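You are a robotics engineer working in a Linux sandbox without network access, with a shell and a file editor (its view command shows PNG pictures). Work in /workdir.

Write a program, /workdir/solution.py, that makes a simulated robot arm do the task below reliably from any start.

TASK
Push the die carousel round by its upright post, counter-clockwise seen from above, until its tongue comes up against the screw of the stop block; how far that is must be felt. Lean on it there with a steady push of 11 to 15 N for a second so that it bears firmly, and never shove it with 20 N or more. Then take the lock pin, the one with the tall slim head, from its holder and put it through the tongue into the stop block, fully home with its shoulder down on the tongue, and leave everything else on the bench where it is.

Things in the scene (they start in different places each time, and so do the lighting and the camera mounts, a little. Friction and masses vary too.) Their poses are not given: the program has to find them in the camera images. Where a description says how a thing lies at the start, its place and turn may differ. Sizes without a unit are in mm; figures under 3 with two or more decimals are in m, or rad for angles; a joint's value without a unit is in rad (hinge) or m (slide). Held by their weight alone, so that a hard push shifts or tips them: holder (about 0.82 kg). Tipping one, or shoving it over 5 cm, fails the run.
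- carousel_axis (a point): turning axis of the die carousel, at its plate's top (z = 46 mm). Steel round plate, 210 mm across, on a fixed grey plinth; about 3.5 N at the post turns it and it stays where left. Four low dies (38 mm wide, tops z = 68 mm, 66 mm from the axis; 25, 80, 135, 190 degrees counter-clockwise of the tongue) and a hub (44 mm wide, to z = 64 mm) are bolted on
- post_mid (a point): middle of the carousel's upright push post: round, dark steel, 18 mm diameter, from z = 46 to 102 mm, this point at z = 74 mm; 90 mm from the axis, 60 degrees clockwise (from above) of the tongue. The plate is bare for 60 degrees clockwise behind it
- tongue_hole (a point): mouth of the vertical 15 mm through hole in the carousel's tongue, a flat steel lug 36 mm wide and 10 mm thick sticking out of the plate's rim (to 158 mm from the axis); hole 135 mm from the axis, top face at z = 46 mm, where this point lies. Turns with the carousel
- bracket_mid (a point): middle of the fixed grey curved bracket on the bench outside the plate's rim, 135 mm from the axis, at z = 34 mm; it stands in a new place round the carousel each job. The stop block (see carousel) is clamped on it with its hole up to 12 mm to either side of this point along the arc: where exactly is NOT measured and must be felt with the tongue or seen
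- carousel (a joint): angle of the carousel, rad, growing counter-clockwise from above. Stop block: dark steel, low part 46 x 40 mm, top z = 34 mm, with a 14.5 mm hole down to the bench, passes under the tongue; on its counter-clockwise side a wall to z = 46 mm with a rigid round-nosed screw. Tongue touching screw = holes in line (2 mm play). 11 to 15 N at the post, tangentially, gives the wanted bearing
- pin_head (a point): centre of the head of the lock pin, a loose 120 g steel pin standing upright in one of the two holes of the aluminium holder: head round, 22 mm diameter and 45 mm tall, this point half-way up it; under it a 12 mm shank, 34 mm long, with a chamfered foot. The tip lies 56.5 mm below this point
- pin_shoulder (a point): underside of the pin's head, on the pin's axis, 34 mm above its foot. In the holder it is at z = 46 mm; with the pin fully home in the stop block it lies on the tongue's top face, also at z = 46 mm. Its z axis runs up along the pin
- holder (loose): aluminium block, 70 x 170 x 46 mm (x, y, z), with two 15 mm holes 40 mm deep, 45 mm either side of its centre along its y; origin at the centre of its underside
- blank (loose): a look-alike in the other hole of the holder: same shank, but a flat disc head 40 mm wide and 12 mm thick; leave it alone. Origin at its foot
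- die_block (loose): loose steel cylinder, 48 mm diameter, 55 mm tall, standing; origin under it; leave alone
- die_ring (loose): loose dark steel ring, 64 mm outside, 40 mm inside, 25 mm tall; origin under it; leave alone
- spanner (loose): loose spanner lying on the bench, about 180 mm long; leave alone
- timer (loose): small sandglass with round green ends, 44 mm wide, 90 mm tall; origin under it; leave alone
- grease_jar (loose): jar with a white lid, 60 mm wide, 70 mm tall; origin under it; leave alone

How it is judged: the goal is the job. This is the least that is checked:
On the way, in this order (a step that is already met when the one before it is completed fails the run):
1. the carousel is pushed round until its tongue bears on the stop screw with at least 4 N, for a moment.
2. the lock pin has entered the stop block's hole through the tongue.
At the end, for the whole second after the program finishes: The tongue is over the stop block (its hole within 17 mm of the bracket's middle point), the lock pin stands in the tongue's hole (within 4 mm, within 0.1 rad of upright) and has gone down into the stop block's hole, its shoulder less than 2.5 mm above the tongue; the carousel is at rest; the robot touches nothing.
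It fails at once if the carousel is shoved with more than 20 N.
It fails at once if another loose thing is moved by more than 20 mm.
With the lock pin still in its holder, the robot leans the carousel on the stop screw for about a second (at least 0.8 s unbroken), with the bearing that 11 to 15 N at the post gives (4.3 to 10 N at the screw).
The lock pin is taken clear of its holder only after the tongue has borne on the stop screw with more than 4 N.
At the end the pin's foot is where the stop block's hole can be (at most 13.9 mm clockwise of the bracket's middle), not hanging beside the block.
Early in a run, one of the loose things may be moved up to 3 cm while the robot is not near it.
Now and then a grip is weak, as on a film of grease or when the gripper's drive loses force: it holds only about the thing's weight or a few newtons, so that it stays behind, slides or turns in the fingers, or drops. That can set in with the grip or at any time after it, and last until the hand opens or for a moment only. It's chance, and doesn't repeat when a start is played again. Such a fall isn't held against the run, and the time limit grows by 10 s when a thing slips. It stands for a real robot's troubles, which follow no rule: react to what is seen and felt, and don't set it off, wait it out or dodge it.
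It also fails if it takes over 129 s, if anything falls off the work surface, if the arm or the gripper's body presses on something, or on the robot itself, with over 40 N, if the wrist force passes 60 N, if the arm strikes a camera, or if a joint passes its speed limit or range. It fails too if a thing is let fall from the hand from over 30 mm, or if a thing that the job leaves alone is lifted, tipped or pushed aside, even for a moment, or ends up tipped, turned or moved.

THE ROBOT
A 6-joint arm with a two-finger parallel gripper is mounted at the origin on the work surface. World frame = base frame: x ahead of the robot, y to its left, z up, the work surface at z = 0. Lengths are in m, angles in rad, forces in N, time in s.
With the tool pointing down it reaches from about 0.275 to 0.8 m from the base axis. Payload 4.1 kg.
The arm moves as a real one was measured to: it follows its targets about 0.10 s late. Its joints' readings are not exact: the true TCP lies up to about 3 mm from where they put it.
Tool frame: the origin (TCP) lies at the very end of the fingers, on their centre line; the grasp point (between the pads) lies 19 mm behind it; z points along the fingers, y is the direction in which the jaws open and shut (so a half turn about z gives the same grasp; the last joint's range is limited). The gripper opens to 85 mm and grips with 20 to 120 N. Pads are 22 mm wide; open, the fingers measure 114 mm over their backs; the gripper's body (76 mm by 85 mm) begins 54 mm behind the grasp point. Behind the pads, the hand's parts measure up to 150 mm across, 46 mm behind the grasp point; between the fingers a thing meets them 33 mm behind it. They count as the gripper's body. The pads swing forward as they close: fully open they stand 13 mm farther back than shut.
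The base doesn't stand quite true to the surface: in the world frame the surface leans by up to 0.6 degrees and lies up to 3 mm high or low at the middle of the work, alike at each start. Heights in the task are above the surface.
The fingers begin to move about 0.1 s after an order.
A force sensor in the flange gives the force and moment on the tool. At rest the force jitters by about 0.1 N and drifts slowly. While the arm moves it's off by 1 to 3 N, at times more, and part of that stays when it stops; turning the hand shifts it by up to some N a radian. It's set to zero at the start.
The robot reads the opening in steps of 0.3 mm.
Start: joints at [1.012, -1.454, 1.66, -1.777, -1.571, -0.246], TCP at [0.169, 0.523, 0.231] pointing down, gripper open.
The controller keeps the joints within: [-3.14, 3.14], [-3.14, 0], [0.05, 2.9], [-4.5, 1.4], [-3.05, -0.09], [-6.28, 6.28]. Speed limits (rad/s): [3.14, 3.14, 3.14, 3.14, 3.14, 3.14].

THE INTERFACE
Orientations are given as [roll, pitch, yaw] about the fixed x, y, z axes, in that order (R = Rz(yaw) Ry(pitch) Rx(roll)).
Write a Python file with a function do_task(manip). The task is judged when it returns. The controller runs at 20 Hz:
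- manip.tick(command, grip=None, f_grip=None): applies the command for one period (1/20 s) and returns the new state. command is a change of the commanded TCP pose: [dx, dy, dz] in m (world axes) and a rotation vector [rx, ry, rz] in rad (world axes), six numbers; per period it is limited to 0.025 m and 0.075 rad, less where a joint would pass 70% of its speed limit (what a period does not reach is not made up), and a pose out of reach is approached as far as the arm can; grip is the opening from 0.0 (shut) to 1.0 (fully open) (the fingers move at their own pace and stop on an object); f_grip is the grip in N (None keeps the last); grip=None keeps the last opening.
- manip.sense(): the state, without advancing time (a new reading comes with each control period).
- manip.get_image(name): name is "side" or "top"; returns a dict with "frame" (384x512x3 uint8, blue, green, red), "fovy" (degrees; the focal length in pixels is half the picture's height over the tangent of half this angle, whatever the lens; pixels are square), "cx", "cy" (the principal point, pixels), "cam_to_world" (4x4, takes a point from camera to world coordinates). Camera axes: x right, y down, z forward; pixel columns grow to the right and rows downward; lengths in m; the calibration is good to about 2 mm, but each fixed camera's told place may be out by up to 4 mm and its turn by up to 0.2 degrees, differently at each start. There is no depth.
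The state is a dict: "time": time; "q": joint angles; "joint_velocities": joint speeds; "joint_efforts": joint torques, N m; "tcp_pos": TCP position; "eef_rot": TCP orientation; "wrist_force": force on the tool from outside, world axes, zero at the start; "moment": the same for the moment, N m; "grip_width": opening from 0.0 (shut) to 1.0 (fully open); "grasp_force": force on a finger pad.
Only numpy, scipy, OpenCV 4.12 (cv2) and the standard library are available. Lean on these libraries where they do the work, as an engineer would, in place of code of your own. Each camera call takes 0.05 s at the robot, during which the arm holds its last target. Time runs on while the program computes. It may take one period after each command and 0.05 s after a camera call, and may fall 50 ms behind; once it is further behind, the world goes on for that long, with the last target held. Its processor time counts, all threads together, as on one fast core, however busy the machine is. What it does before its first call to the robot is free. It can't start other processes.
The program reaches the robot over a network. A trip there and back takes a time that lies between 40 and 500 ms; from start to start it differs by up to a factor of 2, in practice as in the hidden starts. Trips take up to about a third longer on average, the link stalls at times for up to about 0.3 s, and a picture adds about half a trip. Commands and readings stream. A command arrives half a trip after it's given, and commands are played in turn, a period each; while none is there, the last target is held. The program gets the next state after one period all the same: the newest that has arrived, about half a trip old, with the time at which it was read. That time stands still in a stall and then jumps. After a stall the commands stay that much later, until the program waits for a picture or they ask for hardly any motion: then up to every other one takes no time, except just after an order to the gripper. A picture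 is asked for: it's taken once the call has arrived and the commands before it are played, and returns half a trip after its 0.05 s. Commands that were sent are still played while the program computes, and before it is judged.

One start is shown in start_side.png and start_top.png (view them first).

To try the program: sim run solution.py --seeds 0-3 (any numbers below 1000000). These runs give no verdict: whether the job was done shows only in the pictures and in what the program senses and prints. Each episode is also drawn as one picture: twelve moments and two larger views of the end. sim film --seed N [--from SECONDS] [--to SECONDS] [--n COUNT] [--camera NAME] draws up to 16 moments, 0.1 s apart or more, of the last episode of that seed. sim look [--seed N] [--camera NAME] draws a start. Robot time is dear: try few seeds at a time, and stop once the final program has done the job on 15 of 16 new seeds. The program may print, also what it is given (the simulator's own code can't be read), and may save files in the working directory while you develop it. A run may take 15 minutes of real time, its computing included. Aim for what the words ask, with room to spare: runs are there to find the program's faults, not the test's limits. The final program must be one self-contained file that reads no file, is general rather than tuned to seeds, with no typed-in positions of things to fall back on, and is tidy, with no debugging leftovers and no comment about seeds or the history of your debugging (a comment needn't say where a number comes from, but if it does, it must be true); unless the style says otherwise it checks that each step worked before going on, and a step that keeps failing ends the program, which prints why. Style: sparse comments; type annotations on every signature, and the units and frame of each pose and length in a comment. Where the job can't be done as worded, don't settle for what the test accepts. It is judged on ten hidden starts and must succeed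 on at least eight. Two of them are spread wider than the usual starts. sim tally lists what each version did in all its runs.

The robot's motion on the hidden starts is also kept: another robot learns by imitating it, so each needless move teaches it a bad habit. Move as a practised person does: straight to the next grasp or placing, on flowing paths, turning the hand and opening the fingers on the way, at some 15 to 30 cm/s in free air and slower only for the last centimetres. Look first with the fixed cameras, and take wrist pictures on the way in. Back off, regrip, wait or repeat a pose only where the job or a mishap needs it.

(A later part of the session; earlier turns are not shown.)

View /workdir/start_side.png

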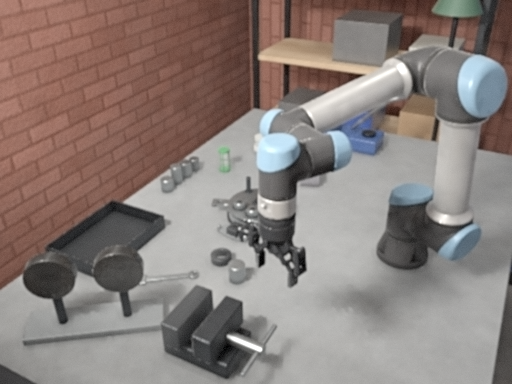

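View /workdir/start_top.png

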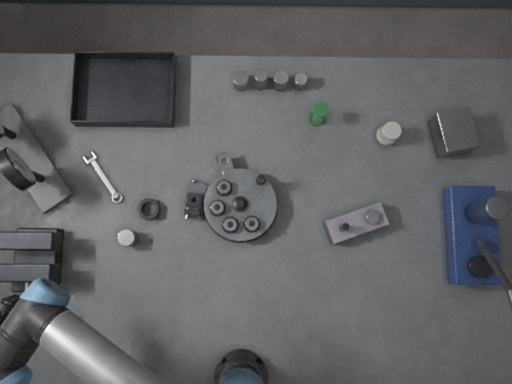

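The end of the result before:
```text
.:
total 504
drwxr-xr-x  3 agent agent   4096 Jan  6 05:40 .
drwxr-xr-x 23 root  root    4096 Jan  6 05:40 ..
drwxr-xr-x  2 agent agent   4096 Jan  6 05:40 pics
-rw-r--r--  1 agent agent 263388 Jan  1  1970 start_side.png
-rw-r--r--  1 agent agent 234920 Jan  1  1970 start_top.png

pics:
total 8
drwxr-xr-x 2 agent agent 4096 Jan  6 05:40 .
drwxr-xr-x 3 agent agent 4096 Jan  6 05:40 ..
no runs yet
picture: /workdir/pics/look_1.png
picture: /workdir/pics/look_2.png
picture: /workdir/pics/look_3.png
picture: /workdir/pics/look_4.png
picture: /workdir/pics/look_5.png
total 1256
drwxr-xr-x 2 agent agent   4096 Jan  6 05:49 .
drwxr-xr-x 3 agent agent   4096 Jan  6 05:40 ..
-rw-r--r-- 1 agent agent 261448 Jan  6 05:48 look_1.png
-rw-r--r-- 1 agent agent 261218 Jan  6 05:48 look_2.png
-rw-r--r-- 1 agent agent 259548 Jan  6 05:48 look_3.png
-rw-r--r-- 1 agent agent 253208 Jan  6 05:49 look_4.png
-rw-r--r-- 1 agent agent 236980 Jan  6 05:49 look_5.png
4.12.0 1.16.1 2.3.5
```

```bash
cd /workdir; mkdir -p dev data; cat > dev/cap.py <<'E'
import pickle, time, os, glob
import numpy as np
def do_task(manip):
    s=manip.sense()
    d={'s':s}
    ts=[s['time']]
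    for n in ('top','side','top2'):
        d[n]=manip.get_image(n.rstrip('2')); ts.append(manip.sense()['time'])
    k=len(glob.glob('/workdir/data/cap_*.pkl'))
    name='/workdir/data/cap_%d.pkl'%int(abs(d['top']['cam_to_world'][0][3])*1e9%1e6)
    pickle.dump(d,open(name,'wb'))
    np.set_printoptions(precision=4,suppress=True)
    print(name,ts,s)
    for n in ('top','side'):
        print({k:v for k,v in d[n].items() if k!='frame'})
E
time sim run dev/cap.py --seeds 0-3; ls data
```

```text
seed 0: ran (2.47 s)
  peaks (forces smoothed over 0.04 s; joint_speed as a share of its limit): {'wrist_N': 0.02, 'joint_speed': 0.0}
  printed:
    /workdir/data/cap_450629.pkl [0.0, 0.2833, 0.675, 1.0583] {'time': 0.0, 'q': array([ 1.0119, -1.4535,  1.66  , -1.7773, -1.5708, -0.2461]), 'joint_velocities': array([ 0.0003, -0.0002, -0.0009, -0.0003, -0.0009,  0.    ]), 'joint_efforts': array([ -0.2343, -27.9569, -22.6692,  -2.5293,  -0.0151,   0.0044]), 'tcp_pos': array([0.1692, 0.5233, 0.2313]), 'eef_rot': array([-3.1416,  0.    ,  1.258 ]), 'wrist_force': array([0., 0., 0.]), 'moment': array([-0.0001, -0.0008,  0.0005]), 'grasp_force': 0.0, 'grip_width': 1.0016861826697891}
    {'fovy': 43.91364547205393, 'cx': 253.68110637455226, 'cy': 189.21817756369168, 'cam_to_world': array([[ 0.0124, -0.9881,  0.1536,  0.3215],
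           [-0.9999, -0.0119,  0.004 , -0.0386],
           [-0.0021, -0.1536, -0.9881,  1.405 ],
           [ 0.    ,  0.    ,  0.    ,  1.    ]])}
    {'fovy': 41.42289936041075, 'cx': 251.68163602123823, 'cy': 191.8046897013784, 'cam_to_world': array([[-0.8666, -0.2595,  0.4261, -0.2125],
           [-0.4989,  0.4526, -0.7391,  1.2575],
           [-0.001 , -0.8531, -0.5217,  0.9834],
           [ 0.    ,  0.    ,  0.    ,  1.    ]])}
seed 1: ran (3.07 s)
  peaks (forces smoothed over 0.04 s; joint_speed as a share of its limit): {'wrist_N': 0.02, 'joint_speed': 0.0}
  printed:
    /workdir/data/cap_161503.pkl [0.0, 0.4083, 1.0, 1.5917] {'time': 0.0, 'q': array([ 1.0119, -1.4535,  1.66  , -1.7773, -1.5708, -0.2461]), 'joint_velocities': array([-0.0002,  0.0002, -0.0008,  0.    ,  0.0007,  0.0008]), 'joint_efforts': array([ -0.2319, -27.9714, -22.6637,  -2.5277,  -0.0028,   0.0103]), 'tcp_pos': array([0.1692, 0.5233, 0.2313]), 'eef_rot': array([3.1416, 0.    , 1.258 ]), 'wrist_force': array([0., 0., 0.]), 'moment': array([0.0093, 0.0062, 0.0035]), 'grasp_force': 0.0, 'grip_width': 1.0016861826697891}
    {'fovy': 43.91364547205393, 'cx': 253.68110637455226, 'cy': 189.21817756369168, 'cam_to_world': array([[ 0.0142, -0.9873,  0.158 ,  0.3232],
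           [-0.9997, -0.0173, -0.0182, -0.0186],
           [ 0.0207, -0.1577, -0.9873,  1.3886],
           [ 0.    ,  0.    ,  0.    ,  1.    ]])}
    {'fovy': 41.42289936041075, 'cx': 251.68163602123823, 'cy': 191.8046897013784, 'cam_to_world': array([[-0.874 , -0.2538,  0.4143, -0.1961],
           [-0.4858,  0.4533, -0.7473,  1.2552],
           [ 0.0019, -0.8544, -0.5195,  0.9788],
           [ 0.    ,  0.    ,  0.    ,  1.    ]])}
seed 2: ran (2.58 s)
  peaks (forces smoothed over 0.04 s; joint_speed as a share of its limit): {'wrist_N': 0.02, 'joint_speed': 0.0}
  printed:
    /workdir/data/cap_219646.pkl [0.0, 0.3, 0.7333, 1.1583] {'time': 0.0, 'q': array([ 1.0119, -1.4535,  1.66  , -1.7773, -1.5708, -0.2461]), 'joint_velocities': array([-0.0003, -0.0003,  0.0004,  0.0003,  0.0003, -0.0006]), 'joint_efforts': array([ -0.2342, -27.9812, -22.6697,  -2.5295,  -0.0141,  -0.008 ]), 'tcp_pos': array([0.1692, 0.5233, 0.2313]), 'eef_rot': array([3.1416, 0.    , 1.258 ]), 'wrist_force': array([0., 0., 0.]), 'moment': array([-0.0001,  0.0013,  0.001 ]), 'grasp_force': 0.0, 'grip_width': 1.0016861826697891}
    {'fovy': 43.91364547205393, 'cx': 253.68110637455226, 'cy': 189.21817756369168, 'cam_to_world': array([[ 0.0024, -0.9883,  0.1522,  0.3192],
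           [-0.9996,  0.002 ,  0.0288, -0.0463],
           [-0.0288, -0.1522, -0.9879,  1.3875],
           [ 0.    ,  0.    ,  0.    ,  1.    ]])}
    {'fovy': 41.42289936041075, 'cx': 251.68163602123823, 'cy': 191.8046897013784, 'cam_to_world': array([[-0.8598, -0.2781,  0.4282, -0.2116],
           [-0.5102,  0.4334, -0.7429,  1.2649],
           [ 0.021 , -0.8572, -0.5145,  0.9868],
           [ 0.    ,  0.    ,  0.    ,  1.    ]])}
seed 3: ran (2.44 s)
  peaks (forces smoothed over 0.04 s; joint_speed as a share of its limit): {'wrist_N': 0.02, 'joint_speed': 0.0}
  printed:
    /workdir/data/cap_94565.pkl [0.0, 0.2667, 0.6417, 1.0333] {'time': 0.0, 'q': array([ 1.0119, -1.4535,  1.66  , -1.7773, -1.5708, -0.2461]), 'joint_velocities': array([-0.0005,  0.0004, -0.    ,  0.0005, -0.0003, -0.0004]), 'joint_efforts': array([ -0.2435, -27.9976, -22.6722,  -2.5171,  -0.0089,  -0.0016]), 'tcp_pos': array([0.1692, 0.5233, 0.2313]), 'eef_rot': array([-3.1416,  0.    ,  1.258 ]), 'wrist_force': array([0., 0., 0.]), 'moment': array([-0.0073,  0.0011,  0.0056]), 'grasp_force': 0.0, 'grip_width': 1.0016861826697891}
    {'fovy': 43.91364547205393, 'cx': 253.68110637455226, 'cy': 189.21817756369168, 'cam_to_world': array([[ 0.0138, -0.9929,  0.1183,  0.3491],
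           [-0.9999, -0.0126,  0.0109, -0.0514],
           [-0.0093, -0.1184, -0.9929,  1.4196],
           [ 0.    ,  0.    ,  0.    ,  1.    ]])}
    {'fovy': 41.42289936041075, 'cx': 251.68163602123823, 'cy': 191.8046897013784, 'cam_to_world': array([[-0.8665, -0.2746,  0.4168, -0.1958],
           [-0.4989,  0.4499, -0.7407,  1.2656],
           [ 0.0159, -0.8498, -0.5269,  0.9767],
           [ 0.    ,  0.    ,  0.    ,  1.    ]])}
4 run
cap_161503.pkl
cap_219646.pkl
cap_450629.pkl
cap_94565.pkl

real	0m5.487s
user	0m0.032s
sys	0m0.013s
```

```bash
cd /workdir; i=0; for n in 450629 161503 219646 94565; do mv data/cap_$n.pkl data/s$i.pkl; i=$((i+1)); done
sed -i "s/('top','side','top2')/('top','side')/; /for n in ('top','side'):\$/{n;/print/s/print.*/pass/}; s/print(name,ts,s)/print(name)/" dev/cap.py
for s in 4 5 6 7 8 9 10 11; do sim run dev/cap.py --seeds $s | head -1; mv data/cap_*.pkl data/s$s.pkl; done
cat > dev/mont.py <<'E'
import pickle,cv2,numpy as np
D=[pickle.load(open(f'data/s{i}.pkl','rb')) for i in range(12)]
t=[cv2.resize(d['top']['frame'][100:300,130:430],None,fx=2,fy=2,interpolation=cv2.INTER_CUBIC) for d in D]
cv2.imwrite('pics/m_top.png',np.vstack([np.hstack(t[i:i+3]) for i in range(0,12,3)]))
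t=[cv2.resize(d['side']['frame'][120:300,140:380],None,fx=2,fy=2,interpolation=cv2.INTER_CUBIC) for d in D]
cv2.imwrite('pics/m_side.png',np.vstack([np.hstack(t[i:i+4]) for i in range(0,12,4)]))
E
python3 dev/mont.py
```

View /workdir/pics/m_top.png

View /workdir/pics/m_side.png

```text
seed 4: ran (2.07 s)
seed 5: ran (2.54 s)
seed 6: ran (2.53 s)
seed 7: ran (2.34 s)
seed 8: ran (2.48 s)
seed 9: ran (2.27 s)
seed 10: ran (2.33 s)
seed 11: ran (2.43 s)
```

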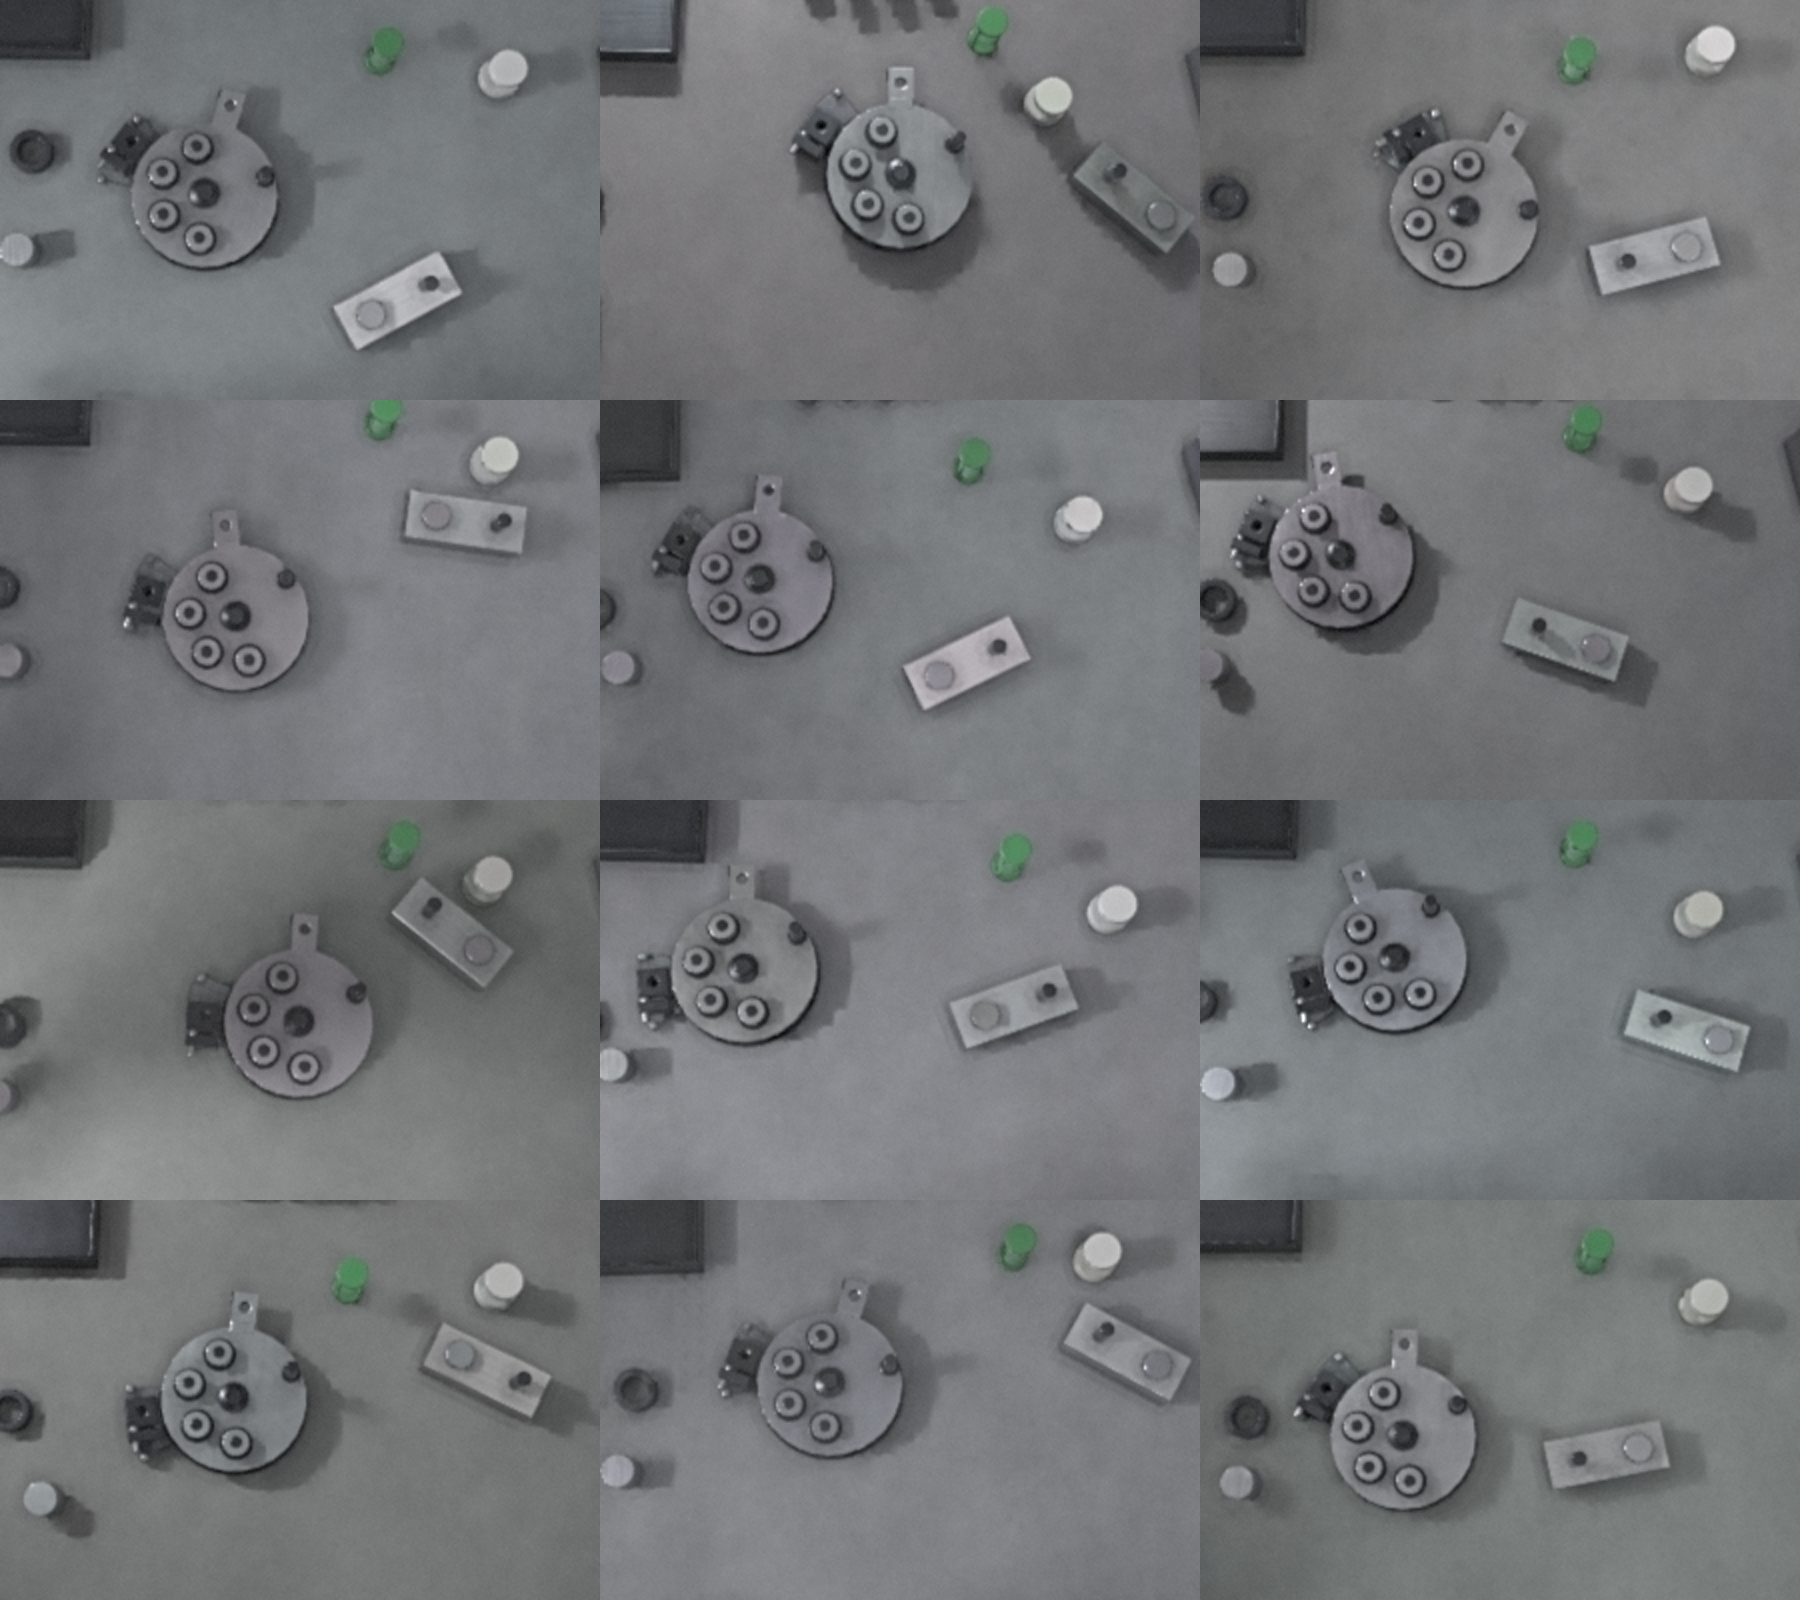

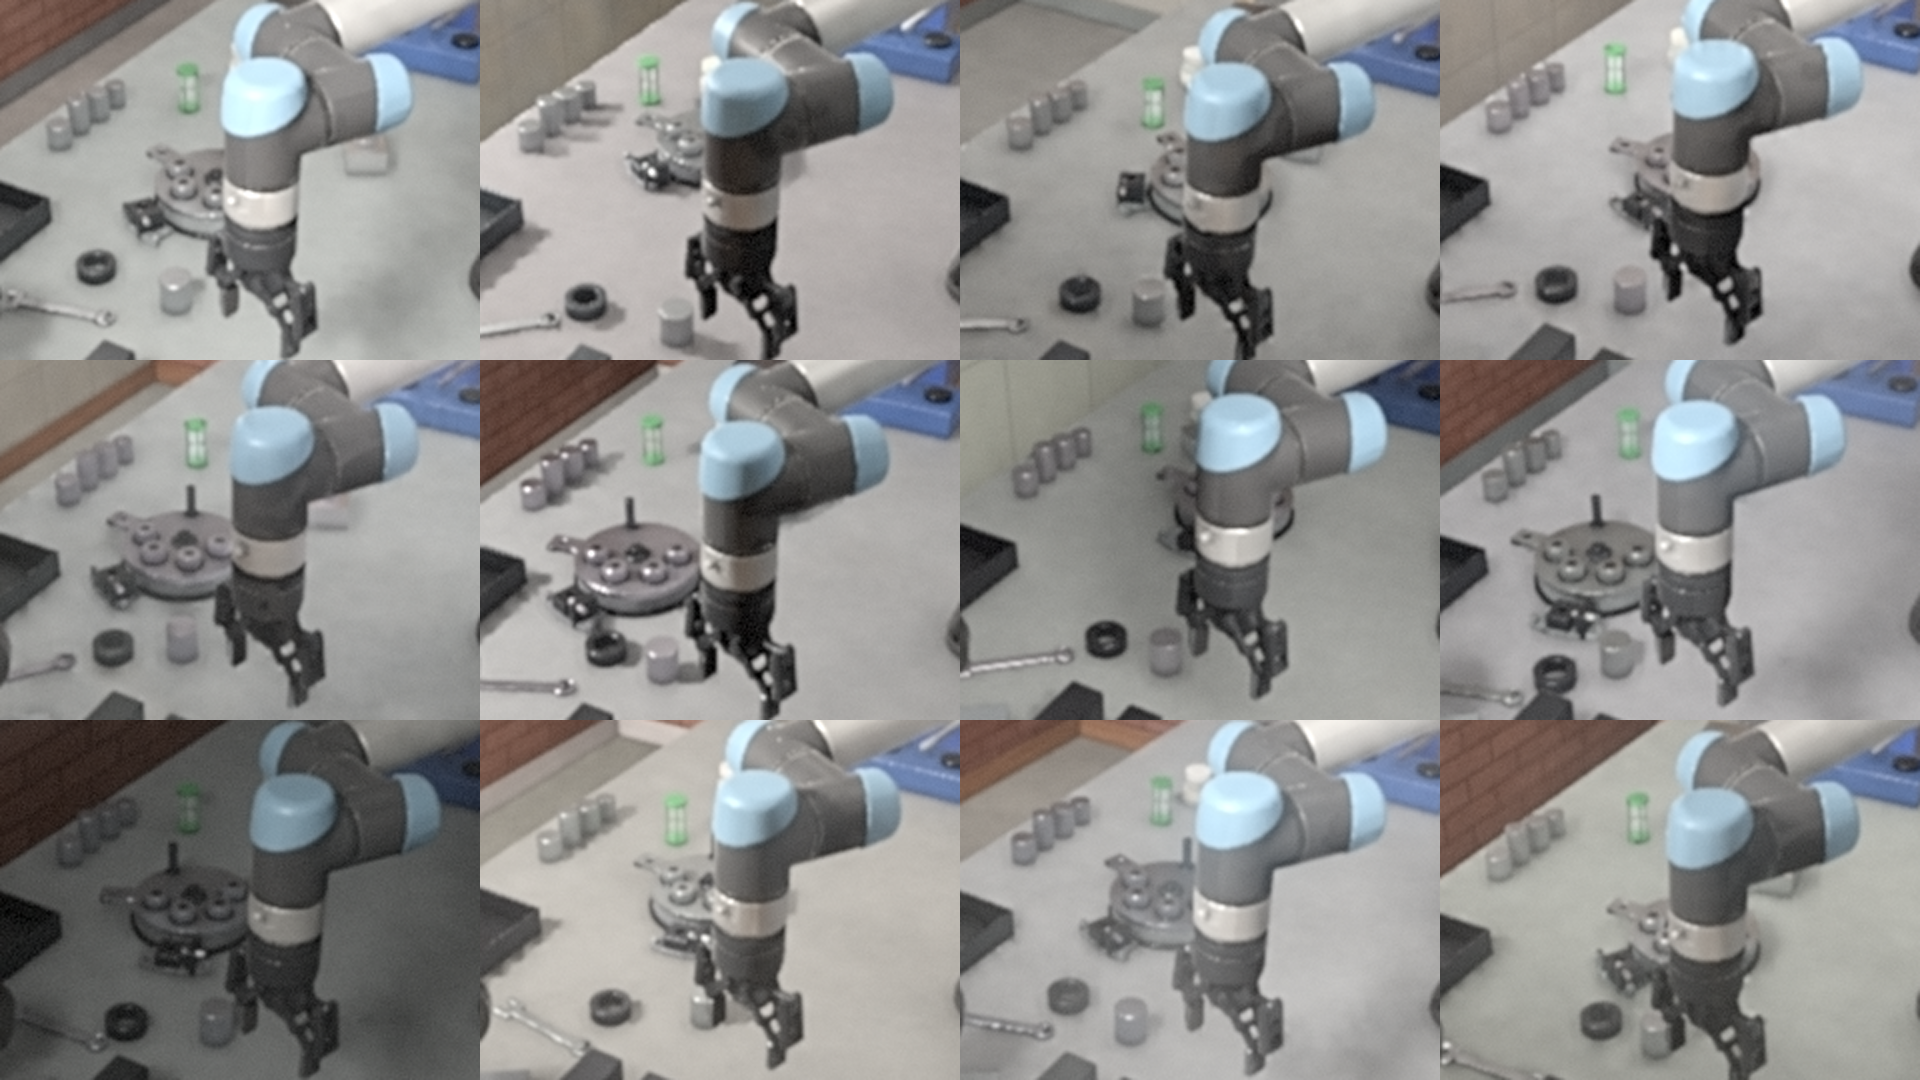

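```bash
cd /workdir; cat > dev/zoom.py <<'E'
import pickle,cv2,numpy as np
D=[pickle.load(open(f'data/s{i}.pkl','rb')) for i in range(12)]
C=[(204,192),(300,174),(264,210),(235,215),(160,178),(140,154),(298,220),(143,168),(194,157),(233,196),(229,182),(203,235)]
t=[]
for d,c in zip(D,C):
    u,v=130+c[0]//2,100+c[1]//2
    im=d['top']['frame'][v-60:v+42,u-62:u+42]
    im=np.clip(im.astype(float)*1.5,0,255).astype(np.uint8)
    t.append(cv2.resize(im,None,fx=6,fy=6,interpolation=cv2.INTER_CUBIC))
cv2.imwrite('pics/z1.png',np.vstack([np.hstack(t[i:i+3]) for i in range(0,6,3)]))
cv2.imwrite('pics/z2.png',np.vstack([np.hstack(t[i:i+3]) for i in range(6,12,3)]))
cv2.imwrite('pics/z3.png',cv2.resize(D[0]['top']['frame'],None,fx=3,fy=3,interpolation=cv2.INTER_CUBIC))
E
python3 dev/zoom.py
```

View /workdir/pics/z1.png

View /workdir/pics/z2.png

View /workdir/pics/z3.png

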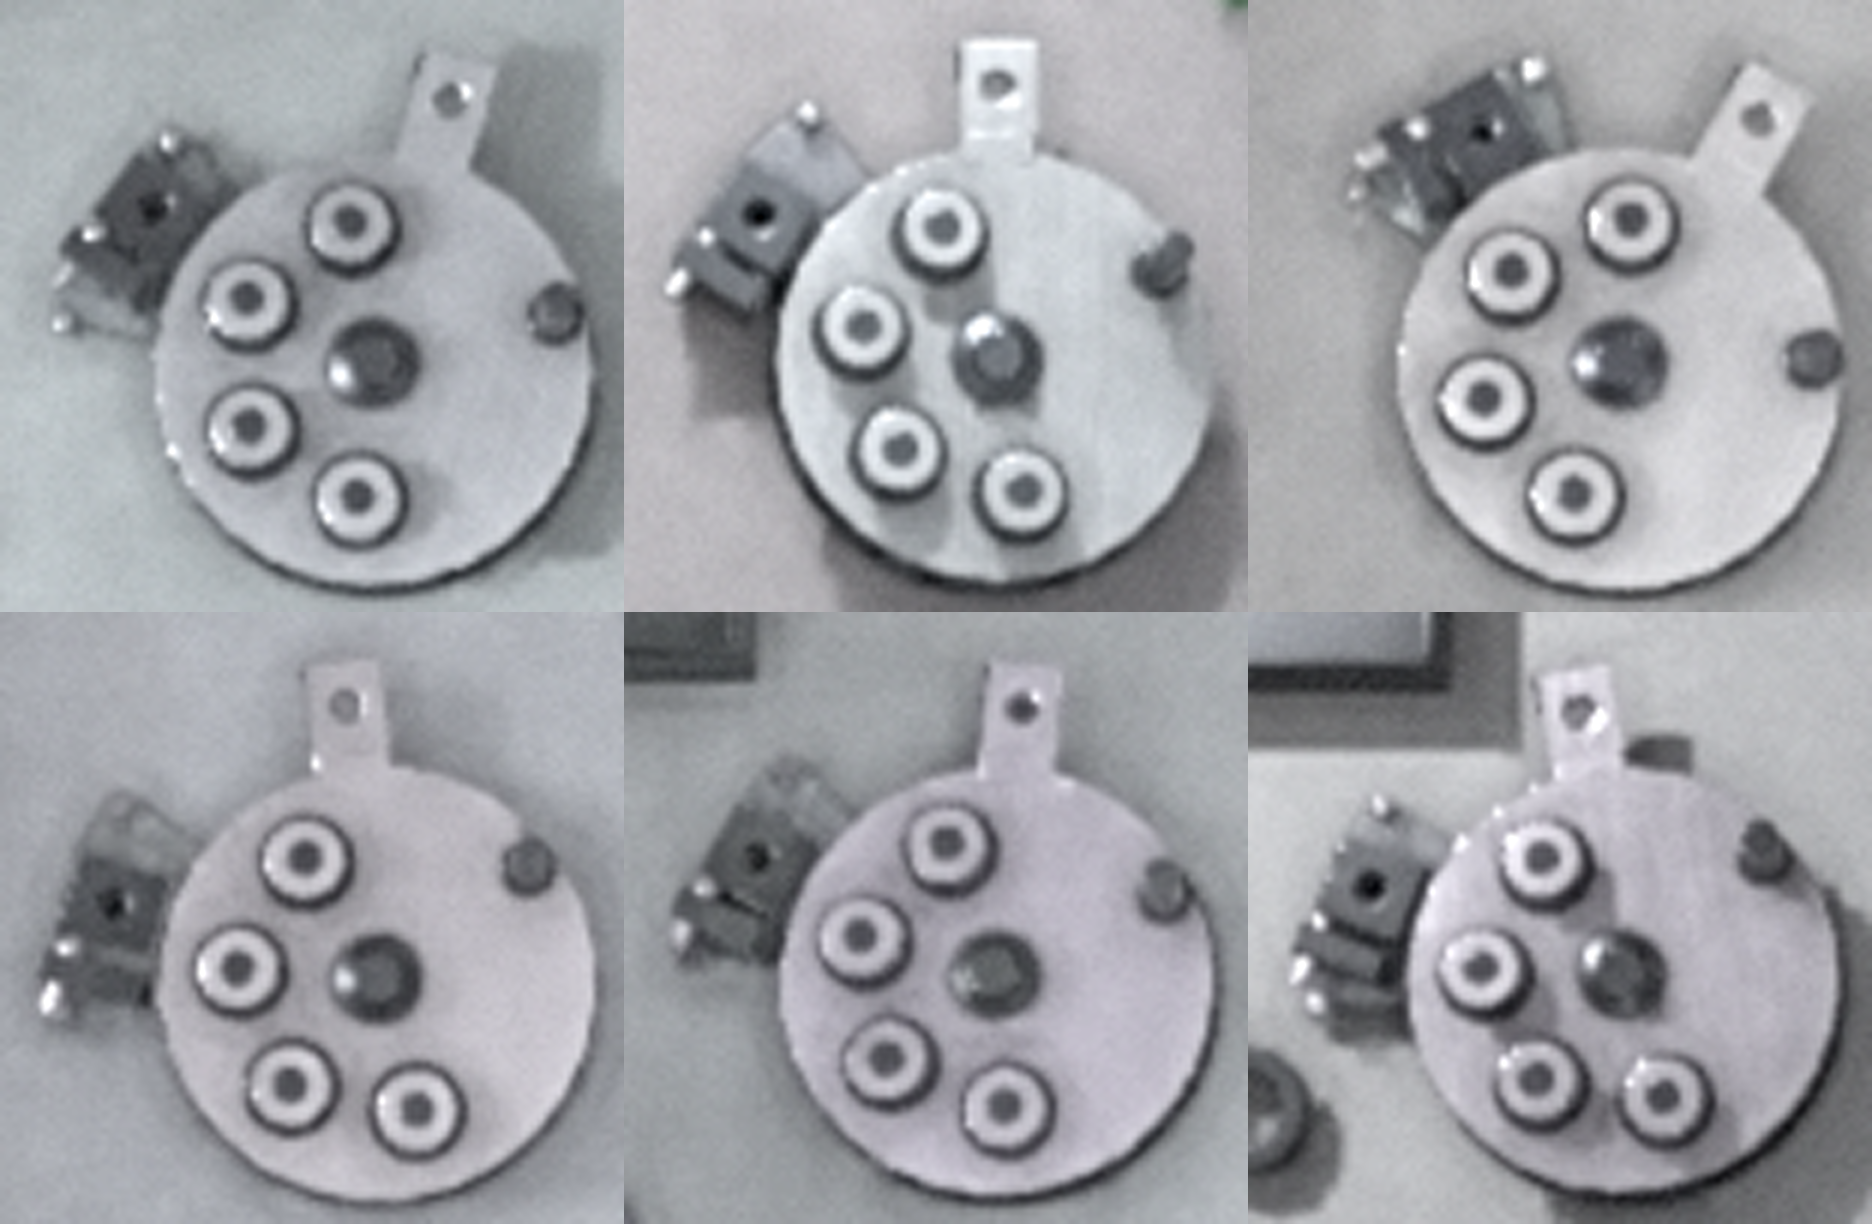

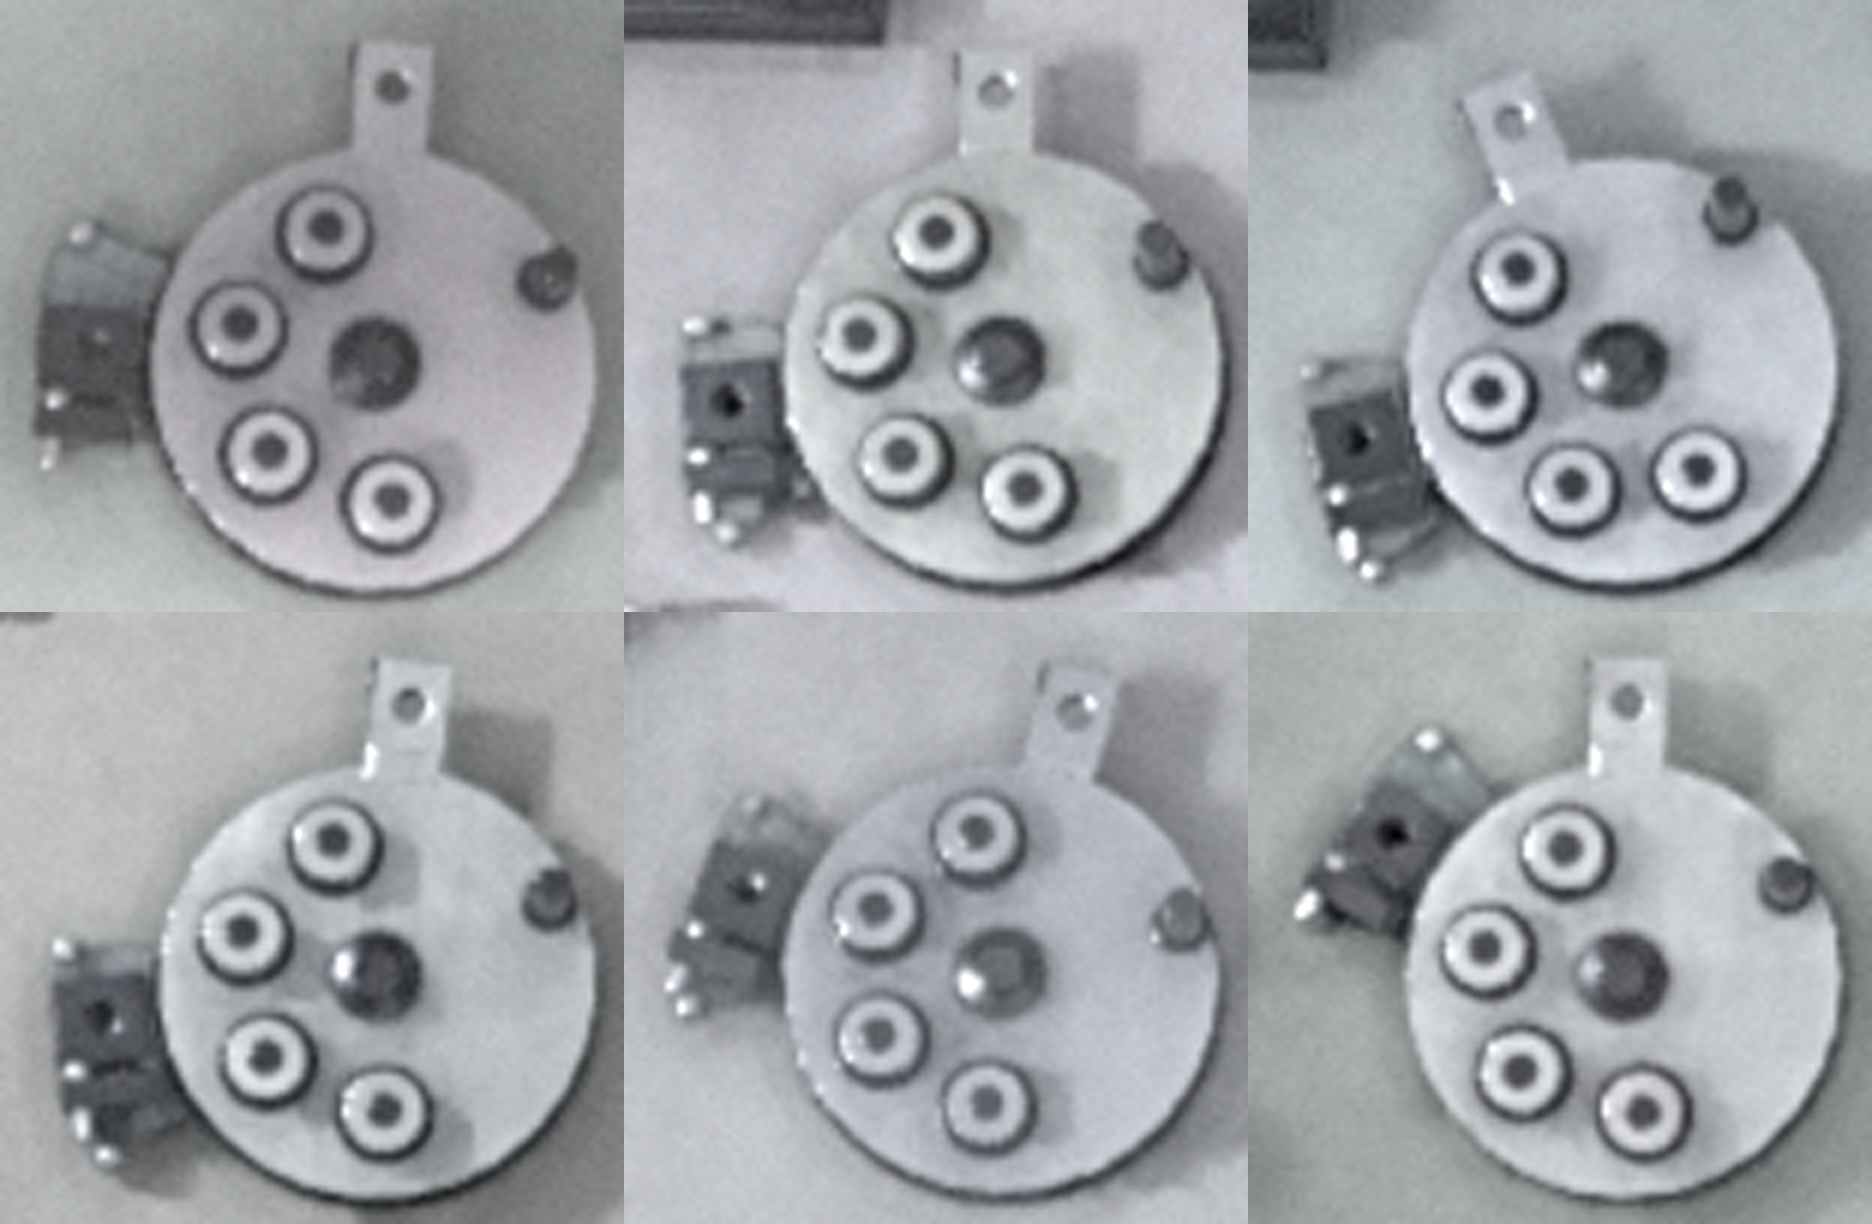

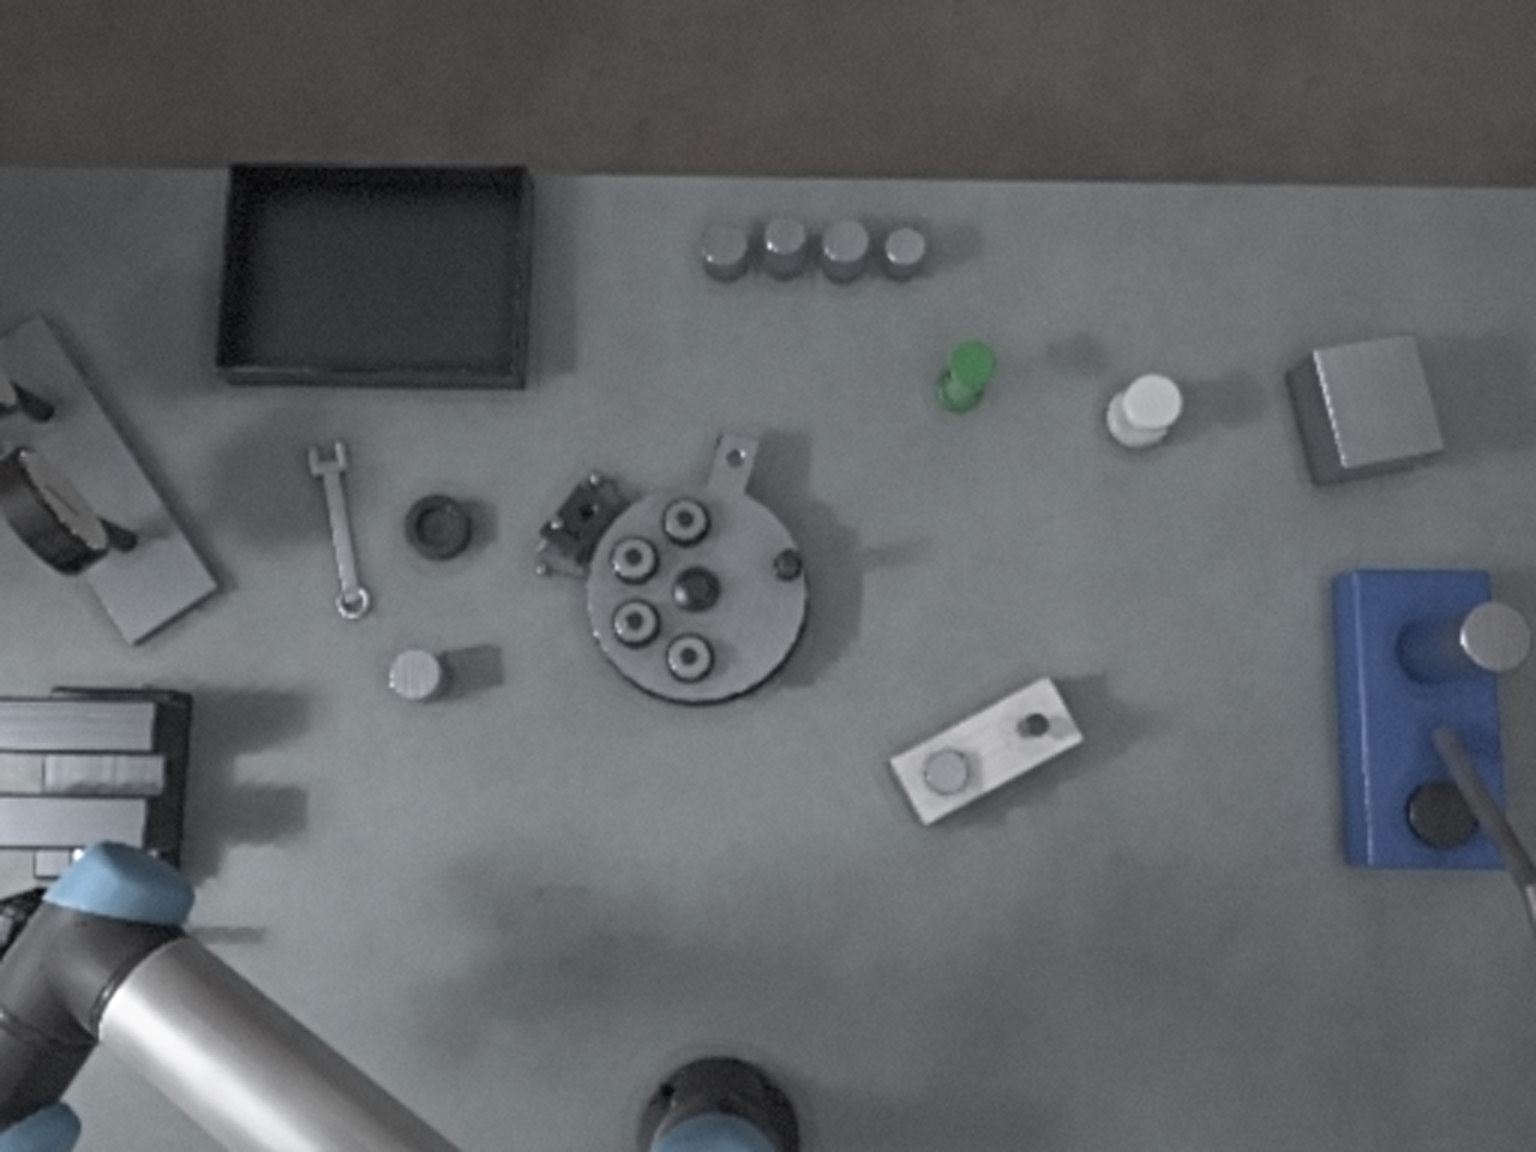

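```bash
cd /workdir; cat > dev/vis.py <<'E'
from __future__ import annotations

from dataclasses import dataclass
from itertools import permutations
from typing import Any, Callable

import cv2
import numpy as np
from scipy import ndimage, optimize
from scipy.interpolate import BSpline
from scipy.spatial.transform import Rotation

Array = np.ndarray

DECK_Z = 0.046
DIE_Z, DIE_ORBIT = 0.068, 0.066
DIE_ANGLES = np.radians([25, 80, 135, 190])
HOLE_ORBIT, BLOCK_Z = 0.135, 0.034
HEAD_R, HEAD_H = 0.011, 0.045


def unit(angle: float | Array) -> Array:
    return np.stack([np.cos(angle), np.sin(angle)], axis=-1)


def turn(angle: float) -> Array:
    return np.array([unit(angle), unit(angle + np.pi / 2)]).T


def wrap(angle: float, period: float = 2 * np.pi) -> float:
    return (angle + period / 2) % period - period / 2


def at(xy: Array, z: float | Array) -> Array:
    xy = np.asarray(xy, float)
    return np.concatenate([xy, np.broadcast_to(z, xy.shape[:-1])[..., None]], axis=-1)


class View:
    def __init__(self, image: dict[str, Any]) -> None:
        self.grey = np.log(cv2.cvtColor(image["frame"], cv2.COLOR_BGR2GRAY).astype(np.float32) + 8)
        self.focal = self.grey.shape[0] / 2 / np.tan(np.radians(image["fovy"]) / 2)
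        self.centre = np.array([image["cx"], image["cy"]])
        self.pose = np.asarray(image["cam_to_world"], float)

    def project(self, points: Array) -> Array:
        local = (points - self.pose[:3, 3]) @ self.pose[:3, :3]
        return self.centre + self.focal * local[..., :2] / local[..., 2:]

    def sample(self, points: Array, order: int = 1) -> Array:
        pixels = self.project(points)
        return ndimage.map_coordinates(self.grey, [pixels[..., 1], pixels[..., 0]], order=order, mode="nearest")

    def plan(self, low: Array, high: Array, z: float, step: float) -> tuple[Array, Array]:
        grid = np.stack(np.meshgrid(*(np.arange(a, b + step / 2, step) for a, b in zip(low, high)), indexing="ij"), -1)
        pixels = self.project(at(grid, z)).astype(np.float32)
        return cv2.remap(self.grey, pixels, None, cv2.INTER_CUBIC, borderMode=cv2.BORDER_REPLICATE), grid


WORK_LOW, WORK_HIGH = np.array([0.15, -0.66]), np.array([0.86, 0.56])


def peaks(score: Array, size: int, count: int) -> list[tuple[int, int]]:
    found = np.argwhere(score == cv2.dilate(score, np.ones((size, size), np.uint8)))
    return [tuple(p) for p in found[np.argsort(-score[tuple(found.T)])[:count]]]


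def match(picture: Array, template: Array) -> Array:
    return np.pad(cv2.matchTemplate(picture, template.astype(np.float32), cv2.TM_CCOEFF_NORMED), len(template) // 2)


def die_template(step: float) -> Array:
    n = round(0.0205 / step)
    radius = step * np.hypot(*np.mgrid[-n:n + 1, -n:n + 1])
    return np.interp(radius, [0.005, 0.010, 0.016, 0.020, 0.022, 0.025], [0, 1, 1, 0, 0, 0.5])


def find_carousel(view: View):
    picture, grid = view.plan(WORK_LOW, WORK_HIGH, DIE_Z, 0.0025)
    score = match(picture, die_template(0.0025))
    spots = np.array([grid[p] for p in peaks(score, 9, 10)])
    model = DIE_ORBIT * unit(DIE_ANGLES)
    def fit(a, b):
        da, db = a - a.mean(0), b - b.mean(0)
        angle = np.arctan2(np.sum(da[:, 0] * db[:, 1] - da[:, 1] * db[:, 0]), np.sum(da * db))
        return b.mean(0) - turn(angle) @ a.mean(0), angle
    def misfit(pose):
        return np.linalg.norm((pose[0] + model @ turn(pose[1]).T)[:, None] - spots, axis=2).min(1).clip(0, 0.01).sum()
    axis, angle = min((fit(model[pair], spots[list(ij)]) for pair in ([0, 2], [1, 3]) for ij in permutations(range(len(spots)), 2)), key=misfit)
    dies=[];sc=[]
    for guess in axis + model @ turn(angle).T:
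        picture, grid = view.plan(guess - 0.025, guess + 0.025, DIE_Z, 0.00025)
        score = match(picture, die_template(0.00025))
        dies.append(grid[np.unravel_index(score.argmax(), score.shape)]); sc.append(score.max())
    dies=np.array(dies)
    axis, angle = fit(model, dies)
    res=dies-axis-model@turn(angle).T
    scale=np.linalg.norm(dies-dies.mean(0))/np.linalg.norm(model-model.mean(0))
    return axis, angle, np.abs(res).max()*1e3, scale, min(sc)
E
cat > dev/t1.py <<'E'
import pickle,time,sys
sys.path.insert(0,'dev')
from vis import *
np.set_printoptions(precision=4,suppress=True)
acc=[];pol=[]
for i in range(12):
    d=pickle.load(open(f'data/s{i}.pkl','rb'));t=time.process_time()
    v=View(d['top']);r=find_carousel(v);print(i,r[0],np.round(r[1:],3),time.process_time()-t)
    g=np.stack(np.meshgrid(np.arange(-.17,.1701,.0004),np.arange(-.17,.1701,.0004),indexing='ij'),-1)
    acc.append(v.sample(at(r[0]+g@turn(r[1]).T,DECK_Z),3))
    a=r[1]+np.arange(.5,2.4,.0004/.135);rr=np.arange(.1,.17,.0004)
    pol.append(np.exp(v.sample(at(r[0]+rr[:,None,None]*unit(a),BLOCK_Z),3))*1.5)
im=cv2.cvtColor(np.clip(np.exp(np.mean(acc,0))*1.6,0,255).astype(np.uint8),cv2.COLOR_GRAY2BGR)
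def c(p,r): cv2.circle(im,(int((p[1]+.17)/.0004*16),int((p[0]+.17)/.0004*16)),int(r/.0004*16),(0,0,255),1,cv2.LINE_AA,4)
c((0,0),.105);c((.135,0),.0075);c(.09*unit(-np.pi/3),.009);c((0,0),.022)
cv2.imwrite('pics/a.png',im)
cv2.imwrite('pics/b.png',np.vstack([np.hstack(pol[i:i+2]) for i in range(0,12,2)]))
E
python3 dev/t1.py
```

View /workdir/pics/a.png

View /workdir/pics/b.png

```text
0 [0.5105 0.0294] [-0.257  0.308  1.     0.781] 0.06316707499999996
1 [ 0.5467 -0.1175] [-0.004  0.484  0.992  0.749] 0.03744835499999999
2 [ 0.479 -0.03 ] [-0.506  0.269  0.997  0.81 ] 0.036923685000000095
3 [ 0.4581 -0.0192] [0.131 0.329 0.999 0.854] 0.03548836199999994
4 [0.5521 0.0836] [-0.103  0.445  0.994  0.799] 0.03805129600000012
5 [0.564  0.1147] [0.169 0.521 0.996 0.698] 0.03795263400000004
6 [ 0.4891 -0.1145] [-0.06   0.192  0.997  0.839] 0.039948354999999935
7 [0.5515 0.1363] [0.068 0.219 0.998 0.735] 0.03914149600000005
8 [0.5633 0.0502] [0.45  0.423 0.996 0.777] 0.03816248499999997
9 [0.5212 0.0001] [-0.1    0.302  0.995  0.775] 0.03726818300000012
10 [0.5316 0.021 ] [-0.294  0.371  0.996  0.772] 0.037909405000000174
11 [0.4301 0.0472] [-0.015  0.27   0.996  0.806] 0.03806723599999984
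[ WARN:0@2.349] global loadsave.cpp:1063 imwrite_ Unsupported depth image for selected encoder is fallbacked to CV_8U.
```

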